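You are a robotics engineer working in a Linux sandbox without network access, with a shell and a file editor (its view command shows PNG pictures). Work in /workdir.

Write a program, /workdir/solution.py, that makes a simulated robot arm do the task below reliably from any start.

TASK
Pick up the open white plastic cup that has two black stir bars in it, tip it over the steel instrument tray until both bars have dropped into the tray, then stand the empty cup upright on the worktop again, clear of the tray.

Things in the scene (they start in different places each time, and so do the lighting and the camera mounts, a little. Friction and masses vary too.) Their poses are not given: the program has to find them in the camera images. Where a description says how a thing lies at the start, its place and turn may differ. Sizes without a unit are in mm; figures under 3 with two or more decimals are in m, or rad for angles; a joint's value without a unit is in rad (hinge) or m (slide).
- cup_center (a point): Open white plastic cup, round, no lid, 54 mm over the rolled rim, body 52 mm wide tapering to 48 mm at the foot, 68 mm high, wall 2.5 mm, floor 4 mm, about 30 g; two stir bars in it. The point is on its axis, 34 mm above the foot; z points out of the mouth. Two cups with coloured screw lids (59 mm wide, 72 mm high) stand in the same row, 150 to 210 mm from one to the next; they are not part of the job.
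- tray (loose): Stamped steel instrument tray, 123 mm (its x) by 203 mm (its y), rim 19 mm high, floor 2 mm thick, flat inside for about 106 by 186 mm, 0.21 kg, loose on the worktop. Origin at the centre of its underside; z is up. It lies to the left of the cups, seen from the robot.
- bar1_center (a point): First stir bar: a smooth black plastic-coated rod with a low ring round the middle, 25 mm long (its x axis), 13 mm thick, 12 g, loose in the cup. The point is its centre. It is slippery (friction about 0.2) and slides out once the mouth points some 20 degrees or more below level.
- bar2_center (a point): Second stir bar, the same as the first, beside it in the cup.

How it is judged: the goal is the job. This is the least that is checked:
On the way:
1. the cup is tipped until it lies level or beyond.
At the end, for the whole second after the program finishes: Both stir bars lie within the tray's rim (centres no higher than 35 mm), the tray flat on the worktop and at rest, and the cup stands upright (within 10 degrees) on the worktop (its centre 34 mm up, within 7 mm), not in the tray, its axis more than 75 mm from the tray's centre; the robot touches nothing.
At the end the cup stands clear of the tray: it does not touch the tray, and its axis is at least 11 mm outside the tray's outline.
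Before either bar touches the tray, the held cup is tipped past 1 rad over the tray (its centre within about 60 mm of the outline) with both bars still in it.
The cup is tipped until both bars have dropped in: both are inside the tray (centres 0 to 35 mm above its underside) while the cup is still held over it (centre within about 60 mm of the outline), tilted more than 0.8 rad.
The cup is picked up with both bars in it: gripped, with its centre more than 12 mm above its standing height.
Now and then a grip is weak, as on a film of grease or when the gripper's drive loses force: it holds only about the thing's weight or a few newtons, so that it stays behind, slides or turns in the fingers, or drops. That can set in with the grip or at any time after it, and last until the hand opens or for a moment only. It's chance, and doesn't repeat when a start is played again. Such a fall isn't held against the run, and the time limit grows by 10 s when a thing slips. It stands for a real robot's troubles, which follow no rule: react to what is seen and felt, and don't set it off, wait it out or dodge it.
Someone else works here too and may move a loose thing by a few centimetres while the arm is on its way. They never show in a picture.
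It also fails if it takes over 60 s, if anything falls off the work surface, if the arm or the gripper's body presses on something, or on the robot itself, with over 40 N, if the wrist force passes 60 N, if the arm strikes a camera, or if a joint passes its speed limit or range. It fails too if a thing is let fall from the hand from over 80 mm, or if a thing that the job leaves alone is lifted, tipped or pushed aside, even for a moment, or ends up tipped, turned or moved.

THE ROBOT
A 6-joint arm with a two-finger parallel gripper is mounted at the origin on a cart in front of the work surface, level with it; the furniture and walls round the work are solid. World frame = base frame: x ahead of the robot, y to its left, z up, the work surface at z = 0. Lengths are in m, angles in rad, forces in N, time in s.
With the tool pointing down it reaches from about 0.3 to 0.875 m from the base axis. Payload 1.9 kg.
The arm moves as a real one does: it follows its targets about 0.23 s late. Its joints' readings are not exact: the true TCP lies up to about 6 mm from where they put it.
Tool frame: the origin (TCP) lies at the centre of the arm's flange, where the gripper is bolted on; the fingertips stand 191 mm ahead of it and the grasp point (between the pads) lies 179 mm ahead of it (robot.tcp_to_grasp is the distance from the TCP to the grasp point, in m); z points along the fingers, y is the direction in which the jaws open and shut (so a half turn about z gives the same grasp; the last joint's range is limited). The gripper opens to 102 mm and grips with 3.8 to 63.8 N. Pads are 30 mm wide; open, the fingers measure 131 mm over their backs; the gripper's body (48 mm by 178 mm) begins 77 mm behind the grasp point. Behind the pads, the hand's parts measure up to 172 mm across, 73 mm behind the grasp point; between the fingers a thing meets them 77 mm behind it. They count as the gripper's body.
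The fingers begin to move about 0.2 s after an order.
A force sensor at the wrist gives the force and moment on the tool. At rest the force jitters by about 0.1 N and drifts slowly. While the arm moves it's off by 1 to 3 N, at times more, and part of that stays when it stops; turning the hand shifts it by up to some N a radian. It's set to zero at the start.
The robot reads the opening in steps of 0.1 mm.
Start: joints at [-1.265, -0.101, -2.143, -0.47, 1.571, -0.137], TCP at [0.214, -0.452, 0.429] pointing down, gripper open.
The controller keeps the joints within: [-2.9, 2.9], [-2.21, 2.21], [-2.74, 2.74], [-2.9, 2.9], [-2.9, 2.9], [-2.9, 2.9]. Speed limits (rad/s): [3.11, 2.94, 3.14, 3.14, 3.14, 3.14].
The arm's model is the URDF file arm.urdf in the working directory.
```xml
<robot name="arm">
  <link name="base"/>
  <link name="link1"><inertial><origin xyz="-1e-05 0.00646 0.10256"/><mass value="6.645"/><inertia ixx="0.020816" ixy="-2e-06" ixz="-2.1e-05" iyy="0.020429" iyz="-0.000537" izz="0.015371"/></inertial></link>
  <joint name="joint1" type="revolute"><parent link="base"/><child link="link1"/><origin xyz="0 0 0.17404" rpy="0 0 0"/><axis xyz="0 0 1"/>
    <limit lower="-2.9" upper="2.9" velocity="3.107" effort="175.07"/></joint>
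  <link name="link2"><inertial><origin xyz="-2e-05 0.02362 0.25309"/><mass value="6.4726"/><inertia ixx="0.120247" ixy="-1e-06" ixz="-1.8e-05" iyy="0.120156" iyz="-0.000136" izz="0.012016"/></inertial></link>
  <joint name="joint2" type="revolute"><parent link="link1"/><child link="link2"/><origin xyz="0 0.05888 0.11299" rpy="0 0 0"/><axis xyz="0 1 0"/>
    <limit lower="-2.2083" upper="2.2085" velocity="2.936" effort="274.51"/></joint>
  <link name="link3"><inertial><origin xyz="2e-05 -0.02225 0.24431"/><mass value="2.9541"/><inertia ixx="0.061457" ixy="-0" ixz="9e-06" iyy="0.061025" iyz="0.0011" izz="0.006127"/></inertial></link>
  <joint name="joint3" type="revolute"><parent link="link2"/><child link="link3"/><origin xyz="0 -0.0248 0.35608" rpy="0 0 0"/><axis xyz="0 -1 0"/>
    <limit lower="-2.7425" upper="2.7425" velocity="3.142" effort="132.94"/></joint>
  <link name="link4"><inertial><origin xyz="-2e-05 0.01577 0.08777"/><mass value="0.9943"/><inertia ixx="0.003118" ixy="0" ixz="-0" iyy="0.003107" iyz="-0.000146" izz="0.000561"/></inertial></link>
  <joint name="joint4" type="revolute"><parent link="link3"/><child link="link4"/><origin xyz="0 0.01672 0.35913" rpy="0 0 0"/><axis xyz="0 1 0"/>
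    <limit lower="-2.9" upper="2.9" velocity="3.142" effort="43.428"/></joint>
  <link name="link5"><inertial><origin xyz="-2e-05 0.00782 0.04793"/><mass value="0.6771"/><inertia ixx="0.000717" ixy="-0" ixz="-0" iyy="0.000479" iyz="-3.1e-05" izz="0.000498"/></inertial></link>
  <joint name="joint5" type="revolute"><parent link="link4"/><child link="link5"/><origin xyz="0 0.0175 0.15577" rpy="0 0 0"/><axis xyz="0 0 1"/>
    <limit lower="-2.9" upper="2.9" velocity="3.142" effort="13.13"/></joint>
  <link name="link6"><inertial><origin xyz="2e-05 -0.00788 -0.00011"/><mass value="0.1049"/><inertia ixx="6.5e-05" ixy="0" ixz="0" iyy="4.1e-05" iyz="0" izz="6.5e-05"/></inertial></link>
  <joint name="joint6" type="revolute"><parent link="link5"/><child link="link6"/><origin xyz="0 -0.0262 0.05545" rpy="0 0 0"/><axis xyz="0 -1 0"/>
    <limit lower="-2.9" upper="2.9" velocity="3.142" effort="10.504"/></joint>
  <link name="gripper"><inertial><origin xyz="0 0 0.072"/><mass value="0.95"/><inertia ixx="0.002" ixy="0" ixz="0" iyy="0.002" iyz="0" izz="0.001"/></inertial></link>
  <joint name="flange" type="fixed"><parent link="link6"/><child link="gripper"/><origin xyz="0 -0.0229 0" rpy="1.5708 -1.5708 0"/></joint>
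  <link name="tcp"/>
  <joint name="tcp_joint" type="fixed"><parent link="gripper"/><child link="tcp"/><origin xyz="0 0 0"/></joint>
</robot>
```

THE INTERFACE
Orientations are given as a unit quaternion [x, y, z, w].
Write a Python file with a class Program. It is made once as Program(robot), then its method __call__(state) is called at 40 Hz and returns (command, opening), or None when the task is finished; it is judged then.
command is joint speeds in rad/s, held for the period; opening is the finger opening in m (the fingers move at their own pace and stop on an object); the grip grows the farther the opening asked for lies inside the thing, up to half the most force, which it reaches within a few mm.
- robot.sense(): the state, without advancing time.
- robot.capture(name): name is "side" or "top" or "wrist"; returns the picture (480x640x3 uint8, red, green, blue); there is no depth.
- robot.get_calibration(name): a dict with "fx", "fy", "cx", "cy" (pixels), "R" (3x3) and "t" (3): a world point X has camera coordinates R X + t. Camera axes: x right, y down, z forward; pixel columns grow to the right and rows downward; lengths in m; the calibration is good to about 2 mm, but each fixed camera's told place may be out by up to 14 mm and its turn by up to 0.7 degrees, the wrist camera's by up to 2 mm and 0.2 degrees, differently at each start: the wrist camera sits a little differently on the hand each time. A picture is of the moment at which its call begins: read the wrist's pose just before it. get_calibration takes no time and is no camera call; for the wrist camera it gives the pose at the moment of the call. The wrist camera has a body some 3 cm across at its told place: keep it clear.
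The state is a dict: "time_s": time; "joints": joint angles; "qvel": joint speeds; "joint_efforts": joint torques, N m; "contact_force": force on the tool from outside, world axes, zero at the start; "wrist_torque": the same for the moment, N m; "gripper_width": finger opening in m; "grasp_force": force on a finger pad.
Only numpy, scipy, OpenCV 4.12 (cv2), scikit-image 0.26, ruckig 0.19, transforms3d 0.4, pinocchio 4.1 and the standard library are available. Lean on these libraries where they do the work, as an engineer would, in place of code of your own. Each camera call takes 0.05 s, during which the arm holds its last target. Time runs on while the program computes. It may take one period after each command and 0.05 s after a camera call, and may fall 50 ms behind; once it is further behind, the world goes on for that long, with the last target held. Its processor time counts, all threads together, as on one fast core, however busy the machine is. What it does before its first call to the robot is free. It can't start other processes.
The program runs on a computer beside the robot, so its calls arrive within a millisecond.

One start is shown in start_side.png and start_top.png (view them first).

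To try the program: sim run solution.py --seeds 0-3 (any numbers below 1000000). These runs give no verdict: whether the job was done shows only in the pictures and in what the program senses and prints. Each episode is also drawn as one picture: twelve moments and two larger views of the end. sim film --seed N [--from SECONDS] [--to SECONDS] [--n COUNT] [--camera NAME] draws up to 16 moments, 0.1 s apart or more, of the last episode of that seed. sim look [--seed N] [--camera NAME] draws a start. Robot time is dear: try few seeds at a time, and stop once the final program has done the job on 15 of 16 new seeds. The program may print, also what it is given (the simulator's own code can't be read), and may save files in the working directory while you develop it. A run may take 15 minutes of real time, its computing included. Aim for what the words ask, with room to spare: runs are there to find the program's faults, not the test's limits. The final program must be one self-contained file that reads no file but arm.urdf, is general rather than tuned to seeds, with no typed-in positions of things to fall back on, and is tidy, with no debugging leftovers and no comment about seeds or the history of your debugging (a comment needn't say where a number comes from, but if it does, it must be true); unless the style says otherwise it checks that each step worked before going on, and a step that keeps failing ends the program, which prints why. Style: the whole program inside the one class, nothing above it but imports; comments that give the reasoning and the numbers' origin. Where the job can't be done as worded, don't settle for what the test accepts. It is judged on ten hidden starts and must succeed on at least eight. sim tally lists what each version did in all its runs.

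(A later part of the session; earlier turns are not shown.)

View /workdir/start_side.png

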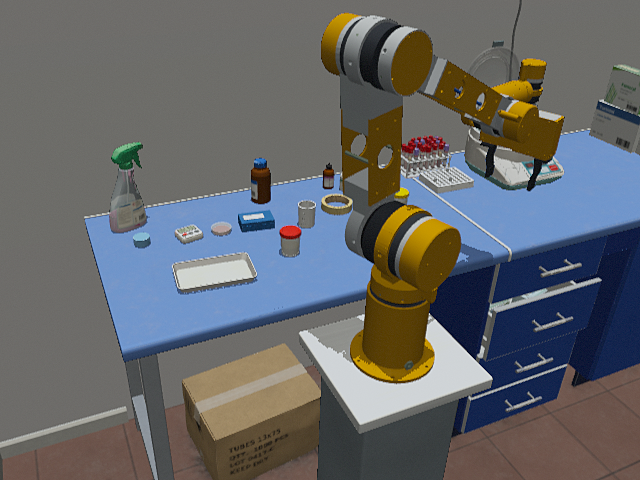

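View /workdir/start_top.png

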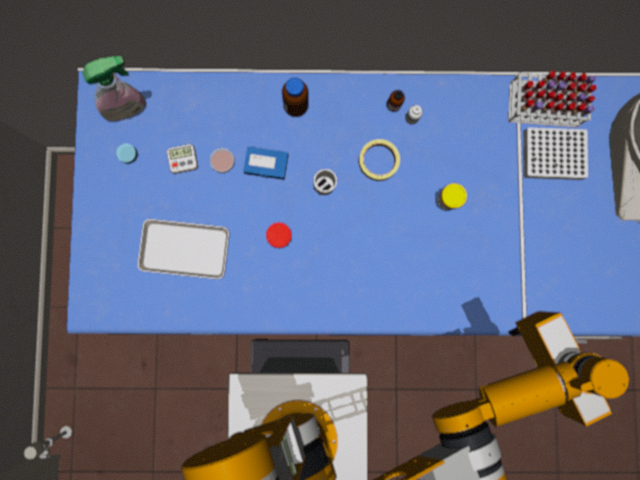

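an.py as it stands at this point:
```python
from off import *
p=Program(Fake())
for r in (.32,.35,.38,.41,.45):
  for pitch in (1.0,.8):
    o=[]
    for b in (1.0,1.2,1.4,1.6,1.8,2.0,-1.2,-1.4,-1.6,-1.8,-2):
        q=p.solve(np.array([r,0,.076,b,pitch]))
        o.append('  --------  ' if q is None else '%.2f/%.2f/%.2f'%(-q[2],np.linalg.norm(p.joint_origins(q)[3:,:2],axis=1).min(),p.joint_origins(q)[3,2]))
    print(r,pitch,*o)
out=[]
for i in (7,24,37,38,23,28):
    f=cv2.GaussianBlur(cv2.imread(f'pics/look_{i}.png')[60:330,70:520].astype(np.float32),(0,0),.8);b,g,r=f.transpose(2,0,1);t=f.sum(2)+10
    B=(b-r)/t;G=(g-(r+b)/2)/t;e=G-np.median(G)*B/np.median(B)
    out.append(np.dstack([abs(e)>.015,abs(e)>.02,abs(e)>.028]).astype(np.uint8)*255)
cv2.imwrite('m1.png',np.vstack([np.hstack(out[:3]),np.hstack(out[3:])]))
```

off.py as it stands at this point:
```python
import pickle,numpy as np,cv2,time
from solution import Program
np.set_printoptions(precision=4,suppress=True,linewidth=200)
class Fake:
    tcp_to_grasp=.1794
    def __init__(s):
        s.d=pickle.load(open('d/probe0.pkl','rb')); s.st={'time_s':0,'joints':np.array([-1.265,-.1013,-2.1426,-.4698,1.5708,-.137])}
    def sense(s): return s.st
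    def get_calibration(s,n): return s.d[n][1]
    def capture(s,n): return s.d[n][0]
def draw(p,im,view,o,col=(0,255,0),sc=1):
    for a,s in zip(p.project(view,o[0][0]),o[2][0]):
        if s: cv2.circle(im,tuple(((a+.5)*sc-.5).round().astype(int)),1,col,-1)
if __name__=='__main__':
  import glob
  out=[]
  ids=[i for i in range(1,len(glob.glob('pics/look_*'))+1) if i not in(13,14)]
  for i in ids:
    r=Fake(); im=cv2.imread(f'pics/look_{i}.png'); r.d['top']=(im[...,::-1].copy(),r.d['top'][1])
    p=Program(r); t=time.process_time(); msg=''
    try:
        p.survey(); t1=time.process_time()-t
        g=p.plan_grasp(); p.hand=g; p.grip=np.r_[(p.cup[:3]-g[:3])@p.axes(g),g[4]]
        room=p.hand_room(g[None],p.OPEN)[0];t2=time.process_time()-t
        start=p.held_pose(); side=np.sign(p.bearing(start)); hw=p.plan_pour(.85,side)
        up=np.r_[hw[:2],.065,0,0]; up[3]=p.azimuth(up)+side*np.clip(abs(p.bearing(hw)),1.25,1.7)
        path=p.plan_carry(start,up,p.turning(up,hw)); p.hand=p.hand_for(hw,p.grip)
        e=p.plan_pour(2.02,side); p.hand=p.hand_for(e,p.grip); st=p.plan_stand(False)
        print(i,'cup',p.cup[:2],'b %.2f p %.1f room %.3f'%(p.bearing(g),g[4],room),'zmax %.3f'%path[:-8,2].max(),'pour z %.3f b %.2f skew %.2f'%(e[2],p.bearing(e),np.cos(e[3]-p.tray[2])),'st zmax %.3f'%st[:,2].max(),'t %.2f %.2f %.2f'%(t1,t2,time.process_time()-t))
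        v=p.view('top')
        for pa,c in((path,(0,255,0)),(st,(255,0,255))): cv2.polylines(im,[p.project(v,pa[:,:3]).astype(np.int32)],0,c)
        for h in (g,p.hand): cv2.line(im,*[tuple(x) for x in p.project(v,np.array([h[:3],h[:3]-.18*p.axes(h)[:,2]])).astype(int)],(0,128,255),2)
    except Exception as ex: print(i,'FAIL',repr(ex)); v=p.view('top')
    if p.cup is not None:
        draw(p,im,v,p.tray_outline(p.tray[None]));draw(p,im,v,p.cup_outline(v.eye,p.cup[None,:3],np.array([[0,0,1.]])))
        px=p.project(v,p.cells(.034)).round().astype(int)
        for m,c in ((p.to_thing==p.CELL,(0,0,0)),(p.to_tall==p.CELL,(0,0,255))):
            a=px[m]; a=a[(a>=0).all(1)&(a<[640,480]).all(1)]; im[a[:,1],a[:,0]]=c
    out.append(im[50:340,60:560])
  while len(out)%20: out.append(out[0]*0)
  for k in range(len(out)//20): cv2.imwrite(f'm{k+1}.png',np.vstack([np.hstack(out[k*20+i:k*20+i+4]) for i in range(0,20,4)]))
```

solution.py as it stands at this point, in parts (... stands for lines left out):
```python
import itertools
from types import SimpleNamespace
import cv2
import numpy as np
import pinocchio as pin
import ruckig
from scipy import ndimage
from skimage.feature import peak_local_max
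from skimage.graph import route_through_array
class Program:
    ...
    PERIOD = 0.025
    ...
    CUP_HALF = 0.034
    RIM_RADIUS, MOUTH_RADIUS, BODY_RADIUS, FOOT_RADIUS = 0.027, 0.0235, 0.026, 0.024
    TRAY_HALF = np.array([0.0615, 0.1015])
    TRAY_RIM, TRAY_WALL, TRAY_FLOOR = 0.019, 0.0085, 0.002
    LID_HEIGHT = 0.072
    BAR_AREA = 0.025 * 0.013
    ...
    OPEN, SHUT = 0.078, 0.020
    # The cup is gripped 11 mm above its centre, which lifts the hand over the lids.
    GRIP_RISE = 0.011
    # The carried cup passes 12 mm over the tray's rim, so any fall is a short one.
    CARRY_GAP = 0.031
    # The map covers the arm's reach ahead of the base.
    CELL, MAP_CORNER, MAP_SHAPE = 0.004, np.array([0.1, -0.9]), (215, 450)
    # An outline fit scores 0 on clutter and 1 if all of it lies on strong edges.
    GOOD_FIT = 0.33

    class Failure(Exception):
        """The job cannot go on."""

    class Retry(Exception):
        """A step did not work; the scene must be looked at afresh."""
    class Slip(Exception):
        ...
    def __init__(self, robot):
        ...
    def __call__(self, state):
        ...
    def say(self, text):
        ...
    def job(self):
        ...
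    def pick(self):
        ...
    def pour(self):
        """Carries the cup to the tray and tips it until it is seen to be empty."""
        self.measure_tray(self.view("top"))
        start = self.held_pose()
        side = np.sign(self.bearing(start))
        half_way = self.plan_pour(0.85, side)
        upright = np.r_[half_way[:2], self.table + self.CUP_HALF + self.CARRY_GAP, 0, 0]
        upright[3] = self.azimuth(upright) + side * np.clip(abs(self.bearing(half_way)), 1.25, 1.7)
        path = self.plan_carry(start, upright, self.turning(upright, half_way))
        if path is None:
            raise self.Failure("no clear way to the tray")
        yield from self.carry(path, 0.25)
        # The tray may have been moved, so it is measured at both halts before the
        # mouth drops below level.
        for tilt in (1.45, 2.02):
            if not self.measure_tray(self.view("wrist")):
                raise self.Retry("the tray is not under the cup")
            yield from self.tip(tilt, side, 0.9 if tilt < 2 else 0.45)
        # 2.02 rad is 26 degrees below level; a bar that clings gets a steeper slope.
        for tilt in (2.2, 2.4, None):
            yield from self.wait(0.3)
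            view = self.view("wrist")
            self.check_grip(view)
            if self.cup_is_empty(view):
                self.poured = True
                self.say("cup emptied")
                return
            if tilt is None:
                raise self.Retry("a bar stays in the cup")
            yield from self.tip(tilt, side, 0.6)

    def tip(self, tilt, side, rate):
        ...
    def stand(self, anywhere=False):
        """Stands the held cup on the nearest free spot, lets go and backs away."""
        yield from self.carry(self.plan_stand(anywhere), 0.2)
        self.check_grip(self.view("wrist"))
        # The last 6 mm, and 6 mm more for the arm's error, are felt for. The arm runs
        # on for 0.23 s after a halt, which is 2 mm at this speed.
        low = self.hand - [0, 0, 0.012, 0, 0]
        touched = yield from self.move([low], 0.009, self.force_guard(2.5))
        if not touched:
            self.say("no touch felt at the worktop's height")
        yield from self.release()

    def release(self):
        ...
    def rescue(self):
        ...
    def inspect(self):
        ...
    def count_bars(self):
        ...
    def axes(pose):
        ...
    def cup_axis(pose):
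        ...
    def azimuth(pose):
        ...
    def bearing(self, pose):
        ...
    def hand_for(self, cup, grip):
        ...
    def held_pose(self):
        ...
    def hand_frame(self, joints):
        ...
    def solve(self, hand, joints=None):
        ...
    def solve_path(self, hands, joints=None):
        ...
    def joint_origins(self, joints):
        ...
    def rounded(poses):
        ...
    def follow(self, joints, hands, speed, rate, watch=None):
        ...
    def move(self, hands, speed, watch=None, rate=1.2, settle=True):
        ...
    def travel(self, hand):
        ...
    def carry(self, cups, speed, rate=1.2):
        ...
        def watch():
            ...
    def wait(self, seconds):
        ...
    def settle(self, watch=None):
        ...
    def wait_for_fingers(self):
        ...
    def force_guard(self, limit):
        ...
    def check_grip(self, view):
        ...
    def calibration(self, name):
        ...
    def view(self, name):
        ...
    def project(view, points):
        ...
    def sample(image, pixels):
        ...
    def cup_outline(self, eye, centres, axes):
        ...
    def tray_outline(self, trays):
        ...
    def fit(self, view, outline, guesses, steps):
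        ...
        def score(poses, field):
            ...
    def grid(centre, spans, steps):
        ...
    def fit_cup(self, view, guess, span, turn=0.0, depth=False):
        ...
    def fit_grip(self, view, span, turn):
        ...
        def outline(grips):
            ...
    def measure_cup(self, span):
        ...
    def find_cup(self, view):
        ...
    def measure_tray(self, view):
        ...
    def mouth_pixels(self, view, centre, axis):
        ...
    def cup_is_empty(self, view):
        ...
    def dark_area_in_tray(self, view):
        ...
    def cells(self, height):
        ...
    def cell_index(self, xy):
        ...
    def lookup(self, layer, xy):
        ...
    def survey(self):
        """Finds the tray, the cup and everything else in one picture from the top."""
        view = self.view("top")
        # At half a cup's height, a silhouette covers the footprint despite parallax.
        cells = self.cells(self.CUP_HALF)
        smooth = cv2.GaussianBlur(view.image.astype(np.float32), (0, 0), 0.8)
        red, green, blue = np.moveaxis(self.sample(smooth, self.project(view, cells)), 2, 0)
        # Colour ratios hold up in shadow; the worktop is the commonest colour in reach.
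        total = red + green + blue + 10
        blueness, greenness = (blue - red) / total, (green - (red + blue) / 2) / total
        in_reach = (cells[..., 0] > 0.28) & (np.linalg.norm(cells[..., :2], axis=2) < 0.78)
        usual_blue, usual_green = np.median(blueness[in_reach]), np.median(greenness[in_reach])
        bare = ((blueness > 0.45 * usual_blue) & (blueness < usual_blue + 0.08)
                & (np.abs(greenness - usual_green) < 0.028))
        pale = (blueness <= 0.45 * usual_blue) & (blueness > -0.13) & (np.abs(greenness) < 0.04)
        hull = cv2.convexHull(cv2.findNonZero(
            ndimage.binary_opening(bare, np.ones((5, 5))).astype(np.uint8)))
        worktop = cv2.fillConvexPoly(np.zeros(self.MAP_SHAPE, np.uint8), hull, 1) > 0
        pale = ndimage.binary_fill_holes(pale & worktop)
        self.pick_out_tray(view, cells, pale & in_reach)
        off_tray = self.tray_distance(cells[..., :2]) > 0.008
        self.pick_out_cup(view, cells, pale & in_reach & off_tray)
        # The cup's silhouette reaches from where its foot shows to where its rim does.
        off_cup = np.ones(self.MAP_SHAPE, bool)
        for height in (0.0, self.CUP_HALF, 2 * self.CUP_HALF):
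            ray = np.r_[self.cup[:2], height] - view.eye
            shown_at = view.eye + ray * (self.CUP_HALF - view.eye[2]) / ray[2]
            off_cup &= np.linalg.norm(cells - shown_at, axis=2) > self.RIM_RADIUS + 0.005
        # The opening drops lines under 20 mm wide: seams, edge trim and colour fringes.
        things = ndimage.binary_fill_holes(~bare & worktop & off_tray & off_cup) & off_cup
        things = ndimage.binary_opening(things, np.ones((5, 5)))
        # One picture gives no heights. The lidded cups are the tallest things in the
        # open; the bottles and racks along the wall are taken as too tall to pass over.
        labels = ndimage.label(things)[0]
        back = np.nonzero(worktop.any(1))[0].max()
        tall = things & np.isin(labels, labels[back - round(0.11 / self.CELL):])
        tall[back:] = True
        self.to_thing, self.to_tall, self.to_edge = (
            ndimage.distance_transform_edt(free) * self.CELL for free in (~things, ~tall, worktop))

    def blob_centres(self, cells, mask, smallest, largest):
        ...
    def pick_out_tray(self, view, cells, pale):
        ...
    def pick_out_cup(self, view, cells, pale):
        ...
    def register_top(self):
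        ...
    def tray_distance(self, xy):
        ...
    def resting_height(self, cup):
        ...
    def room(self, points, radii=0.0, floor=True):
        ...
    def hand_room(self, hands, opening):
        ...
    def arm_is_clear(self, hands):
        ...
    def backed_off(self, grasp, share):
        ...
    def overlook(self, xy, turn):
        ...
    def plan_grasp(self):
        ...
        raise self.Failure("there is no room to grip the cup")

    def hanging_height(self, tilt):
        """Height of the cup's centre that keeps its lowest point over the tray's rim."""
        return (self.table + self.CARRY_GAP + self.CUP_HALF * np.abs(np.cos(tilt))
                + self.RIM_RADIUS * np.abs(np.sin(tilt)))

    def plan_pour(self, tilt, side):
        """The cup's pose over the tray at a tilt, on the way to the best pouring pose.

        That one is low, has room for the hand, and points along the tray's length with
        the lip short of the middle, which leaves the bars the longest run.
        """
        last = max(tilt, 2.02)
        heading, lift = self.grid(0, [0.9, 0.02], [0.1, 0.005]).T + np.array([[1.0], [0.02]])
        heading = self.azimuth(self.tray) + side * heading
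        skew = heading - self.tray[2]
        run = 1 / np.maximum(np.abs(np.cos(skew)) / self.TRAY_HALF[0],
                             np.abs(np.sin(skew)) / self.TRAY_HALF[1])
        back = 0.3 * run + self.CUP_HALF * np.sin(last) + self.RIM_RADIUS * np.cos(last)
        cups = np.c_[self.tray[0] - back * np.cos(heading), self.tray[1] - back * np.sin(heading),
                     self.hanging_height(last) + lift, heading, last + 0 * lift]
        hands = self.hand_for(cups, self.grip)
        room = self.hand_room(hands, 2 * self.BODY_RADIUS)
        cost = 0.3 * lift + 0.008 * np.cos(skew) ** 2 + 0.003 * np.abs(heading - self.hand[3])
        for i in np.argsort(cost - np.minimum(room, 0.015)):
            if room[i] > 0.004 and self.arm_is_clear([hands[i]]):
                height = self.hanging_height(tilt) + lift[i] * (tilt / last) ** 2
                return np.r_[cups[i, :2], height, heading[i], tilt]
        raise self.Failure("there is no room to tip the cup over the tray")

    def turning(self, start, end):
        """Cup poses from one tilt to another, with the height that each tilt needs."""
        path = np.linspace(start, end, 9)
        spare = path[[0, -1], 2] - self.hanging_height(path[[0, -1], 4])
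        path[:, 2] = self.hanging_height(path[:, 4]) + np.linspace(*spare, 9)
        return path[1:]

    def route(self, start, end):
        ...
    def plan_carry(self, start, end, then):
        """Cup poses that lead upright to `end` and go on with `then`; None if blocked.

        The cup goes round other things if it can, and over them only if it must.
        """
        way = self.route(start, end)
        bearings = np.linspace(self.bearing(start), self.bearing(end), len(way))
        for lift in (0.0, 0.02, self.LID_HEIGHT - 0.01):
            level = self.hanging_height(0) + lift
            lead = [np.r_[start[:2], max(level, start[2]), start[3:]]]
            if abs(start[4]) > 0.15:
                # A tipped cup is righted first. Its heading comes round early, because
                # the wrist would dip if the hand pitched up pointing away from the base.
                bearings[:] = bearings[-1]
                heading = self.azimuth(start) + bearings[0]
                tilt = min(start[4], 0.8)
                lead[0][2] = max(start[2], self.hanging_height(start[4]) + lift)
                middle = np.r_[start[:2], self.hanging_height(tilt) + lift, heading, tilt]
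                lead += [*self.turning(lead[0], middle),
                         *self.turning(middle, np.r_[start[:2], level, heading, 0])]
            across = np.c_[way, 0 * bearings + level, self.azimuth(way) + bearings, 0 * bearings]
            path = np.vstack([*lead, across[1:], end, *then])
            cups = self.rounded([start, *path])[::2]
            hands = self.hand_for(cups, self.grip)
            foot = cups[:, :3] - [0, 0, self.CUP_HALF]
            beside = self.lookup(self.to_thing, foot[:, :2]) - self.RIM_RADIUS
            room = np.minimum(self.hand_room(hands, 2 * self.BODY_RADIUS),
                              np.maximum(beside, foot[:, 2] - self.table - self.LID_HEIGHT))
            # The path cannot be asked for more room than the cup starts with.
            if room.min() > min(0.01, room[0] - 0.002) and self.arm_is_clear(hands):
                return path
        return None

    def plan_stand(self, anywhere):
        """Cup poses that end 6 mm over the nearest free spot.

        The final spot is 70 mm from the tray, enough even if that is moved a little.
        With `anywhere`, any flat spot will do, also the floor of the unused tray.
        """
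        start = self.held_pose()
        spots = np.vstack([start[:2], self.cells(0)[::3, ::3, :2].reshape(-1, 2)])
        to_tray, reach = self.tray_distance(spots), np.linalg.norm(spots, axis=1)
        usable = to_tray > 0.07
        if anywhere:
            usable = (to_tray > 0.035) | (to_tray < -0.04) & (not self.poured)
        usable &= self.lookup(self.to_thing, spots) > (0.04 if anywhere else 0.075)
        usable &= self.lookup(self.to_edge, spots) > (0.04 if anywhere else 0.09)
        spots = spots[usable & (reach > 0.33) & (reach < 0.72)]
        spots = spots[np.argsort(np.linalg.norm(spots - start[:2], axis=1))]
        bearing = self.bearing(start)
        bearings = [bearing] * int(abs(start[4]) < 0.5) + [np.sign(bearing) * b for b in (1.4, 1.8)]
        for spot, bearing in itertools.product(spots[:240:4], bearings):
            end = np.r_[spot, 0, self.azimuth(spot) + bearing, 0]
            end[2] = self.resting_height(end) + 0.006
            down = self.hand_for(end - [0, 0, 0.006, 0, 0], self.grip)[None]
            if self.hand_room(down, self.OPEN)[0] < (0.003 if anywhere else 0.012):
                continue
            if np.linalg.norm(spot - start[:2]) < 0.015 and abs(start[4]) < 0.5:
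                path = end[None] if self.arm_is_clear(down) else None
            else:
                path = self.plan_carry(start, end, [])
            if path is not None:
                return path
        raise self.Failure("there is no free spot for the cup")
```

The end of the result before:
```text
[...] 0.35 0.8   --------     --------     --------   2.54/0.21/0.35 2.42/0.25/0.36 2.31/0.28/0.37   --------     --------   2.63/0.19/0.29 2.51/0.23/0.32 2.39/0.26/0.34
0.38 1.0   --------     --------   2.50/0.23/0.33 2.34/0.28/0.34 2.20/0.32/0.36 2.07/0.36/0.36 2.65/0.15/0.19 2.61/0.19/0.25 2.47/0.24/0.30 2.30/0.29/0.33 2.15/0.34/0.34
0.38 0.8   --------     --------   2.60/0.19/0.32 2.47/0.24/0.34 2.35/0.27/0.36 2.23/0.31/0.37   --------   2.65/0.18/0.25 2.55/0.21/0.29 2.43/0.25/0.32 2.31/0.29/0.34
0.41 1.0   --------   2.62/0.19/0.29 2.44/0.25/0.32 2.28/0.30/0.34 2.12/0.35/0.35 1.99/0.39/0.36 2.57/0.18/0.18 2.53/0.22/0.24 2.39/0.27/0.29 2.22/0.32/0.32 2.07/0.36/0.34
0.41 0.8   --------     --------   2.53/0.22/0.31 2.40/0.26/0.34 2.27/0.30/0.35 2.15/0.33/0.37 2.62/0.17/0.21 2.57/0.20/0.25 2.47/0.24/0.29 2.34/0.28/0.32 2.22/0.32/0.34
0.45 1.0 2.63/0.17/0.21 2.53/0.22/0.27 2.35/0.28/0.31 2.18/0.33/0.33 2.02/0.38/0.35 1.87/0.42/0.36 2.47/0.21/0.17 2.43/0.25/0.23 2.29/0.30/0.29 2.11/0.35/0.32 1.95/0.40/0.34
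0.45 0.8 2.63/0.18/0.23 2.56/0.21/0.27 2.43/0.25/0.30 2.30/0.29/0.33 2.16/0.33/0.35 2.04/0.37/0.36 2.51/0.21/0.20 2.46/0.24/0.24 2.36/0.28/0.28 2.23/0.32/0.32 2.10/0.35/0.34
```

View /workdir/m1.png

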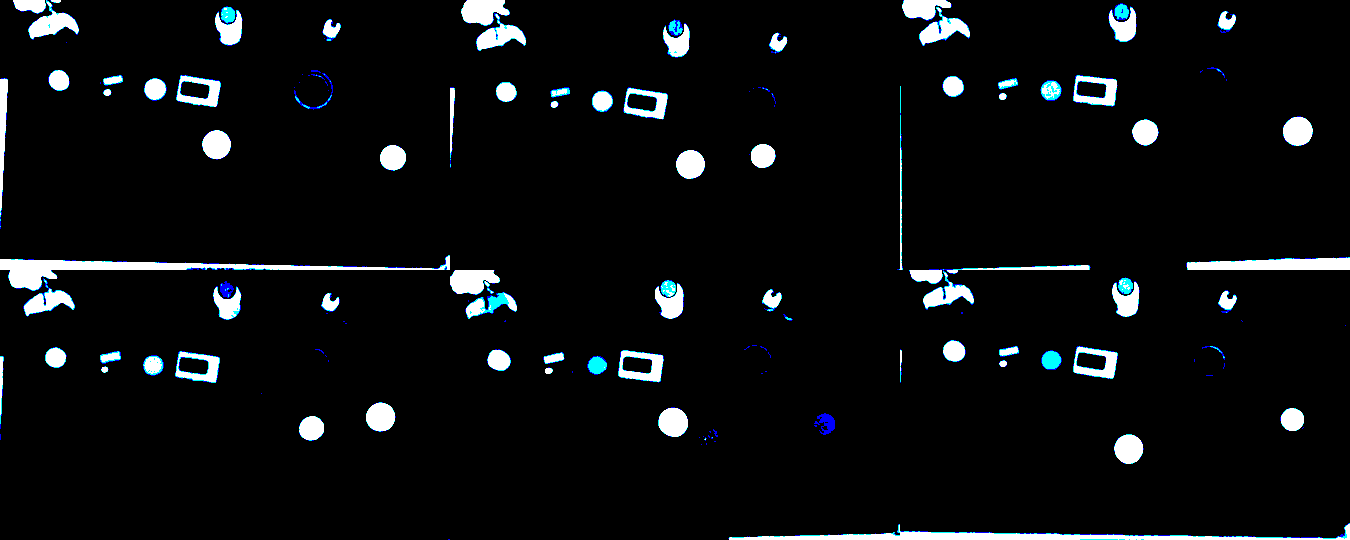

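```bash
cd /workdir; python - <<'E'
s=open('solution.py').read()
def rep(a,b):
    global s
    assert s.count(a)==1,a
    s=s.replace(a,b)
rep('''        bare = ((blueness > 0.45 * usual_blue) & (blueness < usual_blue + 0.08)
                & (np.abs(greenness - usual_green) < 0.028))
''','''        off_hue = np.abs(greenness - usual_green * blueness / usual_blue)
        bare = (blueness > 0.45 * usual_blue) & (blueness < usual_blue + 0.1) & (off_hue < 0.02)
''')
rep('''        upright = np.r_[half_way[:2], self.table + self.CUP_HALF + self.CARRY_GAP, 0, 0]
        upright[3] = self.azimuth(upright) + side * np.clip(abs(self.bearing(half_way)), 1.25, 1.7)
''','''        heading = self.upright_heading(half_way[:2], side * max(abs(self.bearing(half_way)), 1.25))
        upright = np.r_[half_way[:2], self.hanging_height(0), heading, 0]
''')
rep('''    def plan_pour(self''','''    def upright_heading(self, xy, bearing):
        """The heading for a bearing, widened near the base, where by the arm's model a
        pitched hand would otherwise fold the elbow to its stop."""
        least = np.interp(np.linalg.norm(xy, axis=-1), [0.32, 0.38, 0.45, 0.55],
                          [1.75, 1.55, 1.3, 0.9])
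        return self.azimuth(xy) + np.sign(bearing) * np.maximum(np.abs(bearing), least)

    def plan_pour(self''')
rep('''        path = np.linspace(start, end, 9)
''','''        path, share = np.linspace(start, end, 9), np.linspace(0, 1, 9)
        # The heading changes mostly at the tipped end, where the arm has more freedom.
        share = share ** 2 if end[4] > start[4] else 1 - (1 - share) ** 2
        path[:, 3] = start[3] + share * (end[3] - start[3])
''')
rep("heading = self.azimuth(start) + bearings[0]","heading = self.upright_heading(start[:2], bearings[0])")
rep('''            across = np.c_[way, 0 * bearings + level, self.azimuth(way) + bearings, 0 * bearings]
''','''            headings = self.upright_heading(way, bearings)
            across = np.c_[way, 0 * headings + level, headings, 0 * headings]
''')
rep("end = np.r_[spot, 0, self.azimuth(spot) + bearing, 0]","end = np.r_[spot, 0, self.upright_heading(spot, bearing), 0]")
open('solution.py','w').write(s)
s=open('off.py').read()
rep("up[3]=p.azimuth(up)+side*np.clip(abs(p.bearing(hw)),1.25,1.7)","up[3]=p.upright_heading(hw[:2], side * max(abs(p.bearing(hw)), 1.25))")
open('off.py','w').write(s)
E
OMP_NUM_THREADS=1 python off.py | cut -c1-130 | grep -E "FAIL|^(12|23|27|28|31|32|37) "
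cat > an.py <<'E'
from off import *
import glob
out=[]
for fn in sorted(glob.glob('d/proto*')):
    P,L=pickle.load(open(fn,'rb')); r=Fake(); p=Program(r)
    for tag,n,im,c,st in P:
        r.d[n]=(im,c); r.st=st
        if tag=='start': p.survey(); continue
        if n!='wrist':
            if n=='top':
                if tag=='hover': print('top cup',p.fit_cup(p.view('top'),p.cup,.036)); p.register_top()
                st_=[.008,.008,.1];print('top tray',p.fit(p.view('top'),p.tray_outline,p.grid(p.tray,[.064,.064,.3],st_),st_))
            continue
        v=p.view('wrist'); t=time.process_time(); I=im[...,::-1].copy()
        if tag in('hover','near','at','end'):
            c,s=p.fit_cup(v,p.cup,.07); c2,s2=p.fit_cup(v,c,0,depth=True); p.cup=c2
            print(tag,c,'%.2f'%s,c2,'%.2f'%s2,'t %.3f'%(time.process_time()-t))
        else:
            pt,ax=p.hand_frame(st['joints'])
            if tag=='grip':
                p.grip=np.r_[(p.cup[:3]-pt)@ax,np.radians(55)];print(p.grip); p.grip=p.fit_grip(v,.008,.15)[0];t=time.process_time()
            g,s=p.fit_grip(v,0,0);t1=time.process_time();g2,s2=p.fit_grip(v,.04,1.5);t2=time.process_time()
            a=np.sin(g[3])*ax[:,0]-np.cos(g[3])*ax[:,2]; ins=p.mouth_pixels(v,pt+ax@g[:3],a)
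            st_=[.008,.008,.1];tr,ts=p.fit(v,p.tray_outline,p.grid(p.tray,[.064,.064,.3],st_),st_)
            print(tag,g,'%.2f'%s,g2,'%.2f'%s2,'t %.3f %.3f'%(t1-t,t2-t1),'dark %.3f'%np.mean(ins<.5*np.percentile(ins,40)),tr,'%.2f'%ts)
E
OMP_NUM_THREADS=1 python an.py
```

```text
12 cup [ 0.501  -0.3906] b 1.40 p 1.0 room 0.026 zmax 0.065 pour z 0.070 b 0.77 skew 0.17 st zmax 0.074 t 0.28 0.29 0.32
23 cup [ 0.4913 -0.0393] b 1.40 p 1.0 room 0.026 zmax 0.065 pour z 0.070 b 0.88 skew 0.07 st zmax 0.074 t 0.26 0.27 0.31
27 cup [ 0.6285 -0.0385] b 2.10 p 0.8 room 0.020 zmax 0.065 pour z 0.070 b 0.99 skew -0.08 st zmax 0.074 t 0.27 0.29 0.32
28 cup [ 0.3869 -0.1934] b 1.40 p 1.0 room 0.026 zmax 0.065 pour z 0.070 b 0.98 skew 0.19 st zmax 0.074 t 0.34 0.36 0.41
31 cup [ 0.4734 -0.3198] b 1.40 p 1.0 room 0.026 zmax 0.065 pour z 0.070 b 0.54 skew 0.22 st zmax 0.074 t 0.38 0.40 0.45
32 cup [ 0.481  -0.3717] b 1.40 p 1.0 room 0.026 zmax 0.065 pour z 0.070 b 0.22 skew 0.24 st zmax 0.074 t 0.38 0.41 0.47
37 cup [ 0.5744 -0.1646] b 0.90 p 1.0 room 0.024 zmax 0.065 pour z 0.070 b 0.98 skew 0.18 st zmax 0.074 t 0.37 0.39 0.45
hover [ 0.5285 -0.2666  0.034   0.      0.    ] 0.81 [ 0.5289 -0.2662  0.0329  0.      0.    ] 0.82 t 0.051
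top cup (array([ 0.5409, -0.2602,  0.0329,  0.    ,  0.    ]), np.float64(0.693350450581778))
top tray (array([ 0.3872,  0.331 , -0.032 ]), np.float64(0.821965487545377))
near [ 0.5289 -0.2662  0.0329  0.      0.    ] 0.82 [ 0.5289 -0.2659  0.0322  0.      0.    ] 0.82 t 0.042
at [ 0.5289 -0.2659  0.0322  0.      0.    ] 0.77 [ 0.5289 -0.2659  0.0322  0.      0.    ] 0.77 t 0.048
[-0.0124 -0.001   0.0048  0.9599]
grip [-0.0117 -0.      0.0047  0.9509] 0.77 [-0.0117 -0.      0.0047  0.9509] 0.77 t 0.010 0.158 dark 0.065 [ 0.3916  0.321  -0.044 ] 0.79
up [-0.0117 -0.      0.0047  0.9509] 0.79 [-0.0117 -0.      0.0047  0.9509] 0.79 t 0.009 0.148 dark 0.066 [ 0.3916  0.323  -0.044 ] 0.80
over [-0.0114 -0.      0.0041  0.9509] 0.79 [-0.0117  0.0001  0.0047  0.9509] 0.79 t 0.010 0.143 dark 0.063 [0.4061 0.3241 0.099 ] 0.29
top tray (array([ 0.4046,  0.309 , -0.026 ]), np.float64(0.6138205531539349))
t30 [-0.0114 -0.      0.0041  0.9509] 0.68 [-0.0127  0.0002  0.0054  0.9509] 0.67 t 0.012 0.163 dark 0.117 [ 0.4106  0.3205 -0.026 ] 0.59
t60 [-0.0123 -0.      0.0047  0.9599] 0.68 [-0.0123 -0.      0.0047  0.9599] 0.68 t 0.012 0.151 dark 0.124 [ 0.4096  0.3205 -0.038 ] 0.60
t90 [-0.0117 -0.      0.0041  0.9509] 0.64 [-0.0117  0.0001  0.0041  0.9509] 0.64 t 0.011 0.149 dark 0.117 [ 0.4096  0.3186 -0.02  ] 0.54
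t105 [-0.0114 -0.      0.0038  0.9419] 0.63 [-0.0117  0.0002  0.0044  0.9419] 0.64 t 0.010 0.149 dark 0.000 [ 0.4086  0.319  -0.038 ] 0.63
t112 [-0.0111 -0.      0.0032  0.9404] 0.64 [-0.0117  0.0002  0.0041  0.9404] 0.64 t 0.011 0.152 dark 0.000 [ 0.4082  0.319  -0.038 ] 0.58
t120 [-0.012  -0.      0.0044  0.9419] 0.63 [-0.012   0.0001  0.0045  0.9419] 0.63 t 0.011 0.169 dark 0.000 [ 0.4111  0.3141 -0.038 ] 0.54
top tray (array([ 0.4071,  0.3225, -0.075 ]), np.float64(0.5025091775970225))
back [-0.0114 -0.      0.0047  0.9419] 0.78 [-0.0118  0.0003  0.0057  0.9329] 0.79 t 0.013 0.156 dark 0.000 [ 0.4062  0.3241 -0.126 ] 0.28
down [-0.0117 -0.      0.0047  0.9509] 0.78 [-0.0117 -0.      0.0047  0.9509] 0.78 t 0.010 0.170 dark 0.000 [ 0.4086  0.3121 -0.05  ] 0.78
end [ 0.5292 -0.2659  0.0322  0.      0.    ] 0.82 [ 0.5292 -0.2659  0.0322  0.      0.    ] 0.82 t 0.038
top tray (array([ 0.407 ,  0.3221, -0.032 ]), np.float64(0.8173892762260252))
hover [ 0.4321 -0.0875  0.034   0.      0.    ] 0.77 [ 0.4321 -0.0871  0.0333  0.      0.    ] 0.78 t 0.037
top cup (array([ 0.4235, -0.0646,  0.0333,  0.    ,  0.    ]), np.float64(0.763680500478887))
top tray (array([0.4822, 0.188 , 0.363 ]), np.float64(0.7234102104450673))
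near [ 0.4321 -0.0871  0.0333  0.      0.    ] 0.76 [ 0.4325 -0.0864  0.0322  0.      0.    ] 0.77 t 0.043
at [ 0.4325 -0.0864  0.0322  0.      0.    ] 0.72 [ 0.4321 -0.0871  0.0333  0.      0.    ] 0.73 t 0.045
[-0.0118 -0.002   0.0037  0.9599]
grip [-0.0115 -0.0016  0.004   0.9509] 0.74 [-0.0115 -0.0016  0.004   0.9509] 0.74 t 0.008 0.153 dark 0.063 [0.4831 0.1889 0.394 ] 0.81
up [-0.0115 -0.0016  0.004   0.9509] 0.74 [-0.0112 -0.0018  0.0035  0.9509] 0.74 t 0.011 0.158 dark 0.064 [0.4836 0.1889 0.388 ] 0.81
over [-0.0108 -0.0016  0.0024  0.9134] 0.74 [-0.0108 -0.0016  0.0024  0.9134] 0.74 t 0.011 0.154 dark 0.082 [0.4982 0.1984 0.487 ] 0.27
top tray (array([0.4806, 0.1885, 0.351 ]), np.float64(0.45932769046157607))
t30 [-0.0111 -0.0016  0.0027  0.9224] 0.61 [-0.0111 -0.0017  0.0027  0.9224] 0.61 t 0.011 0.154 dark 0.162 [0.4851 0.1889 0.388 ] 0.48
t60 [-0.0108 -0.0016  0.0021  0.9134] 0.58 [-0.0105 -0.0019  0.0018  0.9134] 0.58 t 0.011 0.185 dark 0.170 [0.4846 0.1899 0.388 ] 0.52
t90 [-0.0108 -0.0016  0.0028  0.9224] 0.61 [-0.0108 -0.0018  0.0025  0.9224] 0.61 t 0.010 0.151 dark 0.174 [0.4826 0.1954 0.388 ] 0.39
t105 [-0.0108 -0.0016  0.0031  0.9134] 0.59 [-0.0108 -0.0017  0.0031  0.9134] 0.59 t 0.011 0.156 dark 0.000 [0.4862 0.1874 0.388 ] 0.49
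t112 [-0.0108 -0.0016  0.0028  0.9224] 0.59 [-0.0108 -0.0017  0.0028  0.9224] 0.59 t 0.010 0.157 dark 0.000 [0.4871 0.1849 0.394 ] 0.54
t120 [-0.0108 -0.0016  0.0031  0.9134] 0.59 [-0.0108 -0.0016  0.0031  0.9134] 0.59 t 0.011 0.157 dark 0.000 [0.4842 0.1885 0.382 ] 0.58
top tray (array([0.4822, 0.1861, 0.371 ]), np.float64(0.4610920282698833))
back [-0.0111 -0.0016  0.003   0.9134] 0.72 [-0.0108 -0.0017  0.0024  0.9134] 0.72 t 0.011 0.154 dark 0.000 [0.4982 0.1954 0.413 ] 0.27
down [-0.0108 -0.0016  0.0027  0.9134] 0.73 [-0.0105 -0.0017  0.0021  0.9134] 0.73 t 0.010 0.154 dark 0.000 [0.4831 0.1889 0.394 ] 0.81
end [ 0.4329 -0.0864  0.0333  0.      0.    ] 0.74 [ 0.4329 -0.0861  0.0322  0.      0.    ] 0.75 t 0.035
top tray (array([0.4826, 0.1885, 0.407 ]), np.float64(0.7197317867666244))
```

```bash
cd /workdir; python - <<'E'
s=open('solution.py').read()
a='''            if not self.measure_tray(self.view("wrist")):
                raise'''
assert a in s
s=s.replace(a,'''            if not (self.measure_tray(self.view("wrist")) or self.measure_tray(self.view("top"))):
                raise''')
s=s.replace("GOOD_FIT = 0.33","GOOD_FIT = 0.4")
open('solution.py','w').write(s)
E
cat > devtail.py <<'E'

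import pickle, hashlib, traceback
Base=Program
class Program(Base):
    def __init__(s,robot):
        s.pics=[];s.log=[];s.tag='';s.fits=[];s.inj=None
        super().__init__(robot)
    def view(s,n):
        c=s.robot.get_calibration(n); st=s.robot.sense(); v=super().view(n)
        import sys
        s.pics.append((sys._getframe(1).f_code.co_name,n,v.image,c,st)); return v
    def fit(s,*a):
        import sys
        r=super().fit(*a); s.fits.append((len(s.pics)-1,s.state['time_s'],sys._getframe(2).f_code.co_name,sys._getframe(1).f_code.co_name,*r)); return r
    def dark_area_in_tray(s,v):
        a=super().dark_area_in_tray(v); print('bar area',round(a/s.BAR_AREA,2)); return a
    def inject(s,r): return r
    def __call__(s,st):
        try: r=super().__call__(st)
        except Exception: print(traceback.format_exc()); r=None
        s.log.append((dict(st),s.target.copy(),None if s.hand is None else s.hand.copy(),s.opening))
        if r is None or st['time_s']>59 and not hasattr(s,'saved'):
            s.saved=1
            name='d/r_'+hashlib.md5(s.pics[0][2].tobytes()).hexdigest()[:4]+'.pkl'
            print(name,'cup',s.cup.round(3),'tray',s.tray.round(3),'table %.4f'%s.table,'minfit %.2f'%min([f[5] for f in s.fits if f[2]=='check_grip'] or [9]))
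            pickle.dump((s.pics,s.log,s.fits),open(name,'wb'))
        return r if r is None else s.inject(r)
E
cat solution.py devtail.py > dev.py; sim run dev.py --seeds 3-6
```

```text
seed 3: ran (28.32 s, 0.29 s of it while the program computed)
  peaks (forces smoothed over 0.04 s; joint_speed as a share of its limit): {'wrist_N': 37.42, 'joint_speed': 0.54}; upsets: ['tray was moved 25 mm at 8.3 s']
  printed:
      5.3 s  cup gripped
     15.7 s  cup emptied
    bar area 0.0
    bar area 0.62
    bar area 0.68
     26.9 s  stopped: the cup is empty, but 1 bar(s) show in the tray
    d/r_0ad3.pkl cup [0.456 0.152 0.035 0.    0.   ] tray [0.388 0.312 0.401] table 0.0011 minfit 0.42
seed 4: stopped at 31.37 s: the program stopped with an error, or used up its computing time (31.37 s, 0.4 s of it while the program computed)
  peaks (forces smoothed over 0.04 s; joint_speed as a share of its limit): {'wrist_N': 32.17, 'joint_speed': 0.54}
  printed:
    Traceback (most recent call last):
      File "/workdir/dev.py", line 953, in __call__
        pickle.dump((s.pics,s.log,s.fits),open(name,'wb'))
        ~~~~~~~~~~~^^^^^^^^^^^^^^^^^^^^^^^^^^^^^^^^^^^^^^^
    OSError: [Errno 27] File too large
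      5.4 s  cup gripped
     14.8 s  cup emptied
     19.2 s  slip: the cup is 6 mm and 0.12 rad out of place (fit 0.67)
     21.1 s  slip: the cup is 6 mm and 0.13 rad out of place (fit 0.66)
     22.8 s  slip: the cup is 5 mm and 0.09 rad out of place (fit 0.64)
    bar area 0.17
    bar area 0.15
    bar area 0.08
     31.3 s  stopped: the cup is empty, but 0 bar(s) show in the tray
    d/r_04a0.pkl cup [0.43  0.265 0.032 0.    0.   ] tray [ 0.536  0.29  -0.024] table -0.0018 minfit 0.54
seed 5: stopped at 59.02 s: the program stopped with an error, or used up its computing time (59.02 s, 0.44 s of it while the program computed)
  peaks (forces smoothed over 0.04 s; joint_speed as a share of its limit): {'wrist_N': 29.23, 'joint_speed': 0.54}
  printed:
    Traceback (most recent call last):
      File "/workdir/dev.py", line 953, in __call__
        pickle.dump((s.pics,s.log,s.fits),open(name,'wb'))
        ~~~~~~~~~~~^^^^^^^^^^^^^^^^^^^^^^^^^^^^^^^^^^^^^^^
    OSError: [Errno 27] File too large
      5.5 s  cup gripped
     11.8 s  trying again: the tray is not under the cup
     23.4 s  cup gripped
     24.0 s  slip: the cup is 7 mm and 0.00 rad out of place (fit 0.62)
     33.4 s  cup gripped
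     37.8 s  trying again: the tray is not under the cup
     48.5 s  cup gripped
     52.6 s  trying again: the tray is not under the cup
    d/r_f319.pkl cup [ 0.477  0.155  0.036  1.715 -0.   ] tray [ 0.491  0.203 -0.467] table -0.0047 minfit 0.49
seed 6: stopped at 59.02 s: the program stopped with an error, or used up its computing time (59.02 s, 0.49 s of it while the program computed)
  peaks (forces smoothed over 0.04 s; joint_speed as a share of its limit): {'wrist_N': 42.07, 'joint_speed': 0.54}
  printed:
    Traceback (most recent call last):
      File "/workdir/dev.py", line 953, in __call__
        pickle.dump((s.pics,s.log,s.fits),open(name,'wb'))
        ~~~~~~~~~~~^^^^^^^^^^^^^^^^^^^^^^^^^^^^^^^^^^^^^^^
    OSError: [Errno 27] File too large
      5.4 s  cup gripped
     11.5 s  trying again: the tray is not under the cup
     22.9 s  cup gripped
     26.6 s  trying again: the tray is not under the cup
     36.6 s  cup gripped
     40.3 s  trying again: the tray is not under the cup
     52.7 s  cup gripped
    d/r_d762.pkl cup [0.464 0.101 0.067 1.816 2.005] tray [0.452 0.148 0.212] table -0.0030 minfit 0.52
seed 3 drawn, picture: /workdir/pics/film_7_3.png
seed 4 drawn, picture: /workdir/pics/film_7_4.png
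seed 5 drawn, picture: /workdir/pics/film_7_5.png
seed 6 drawn, picture: /workdir/pics/film_7_6.png
4 run
```

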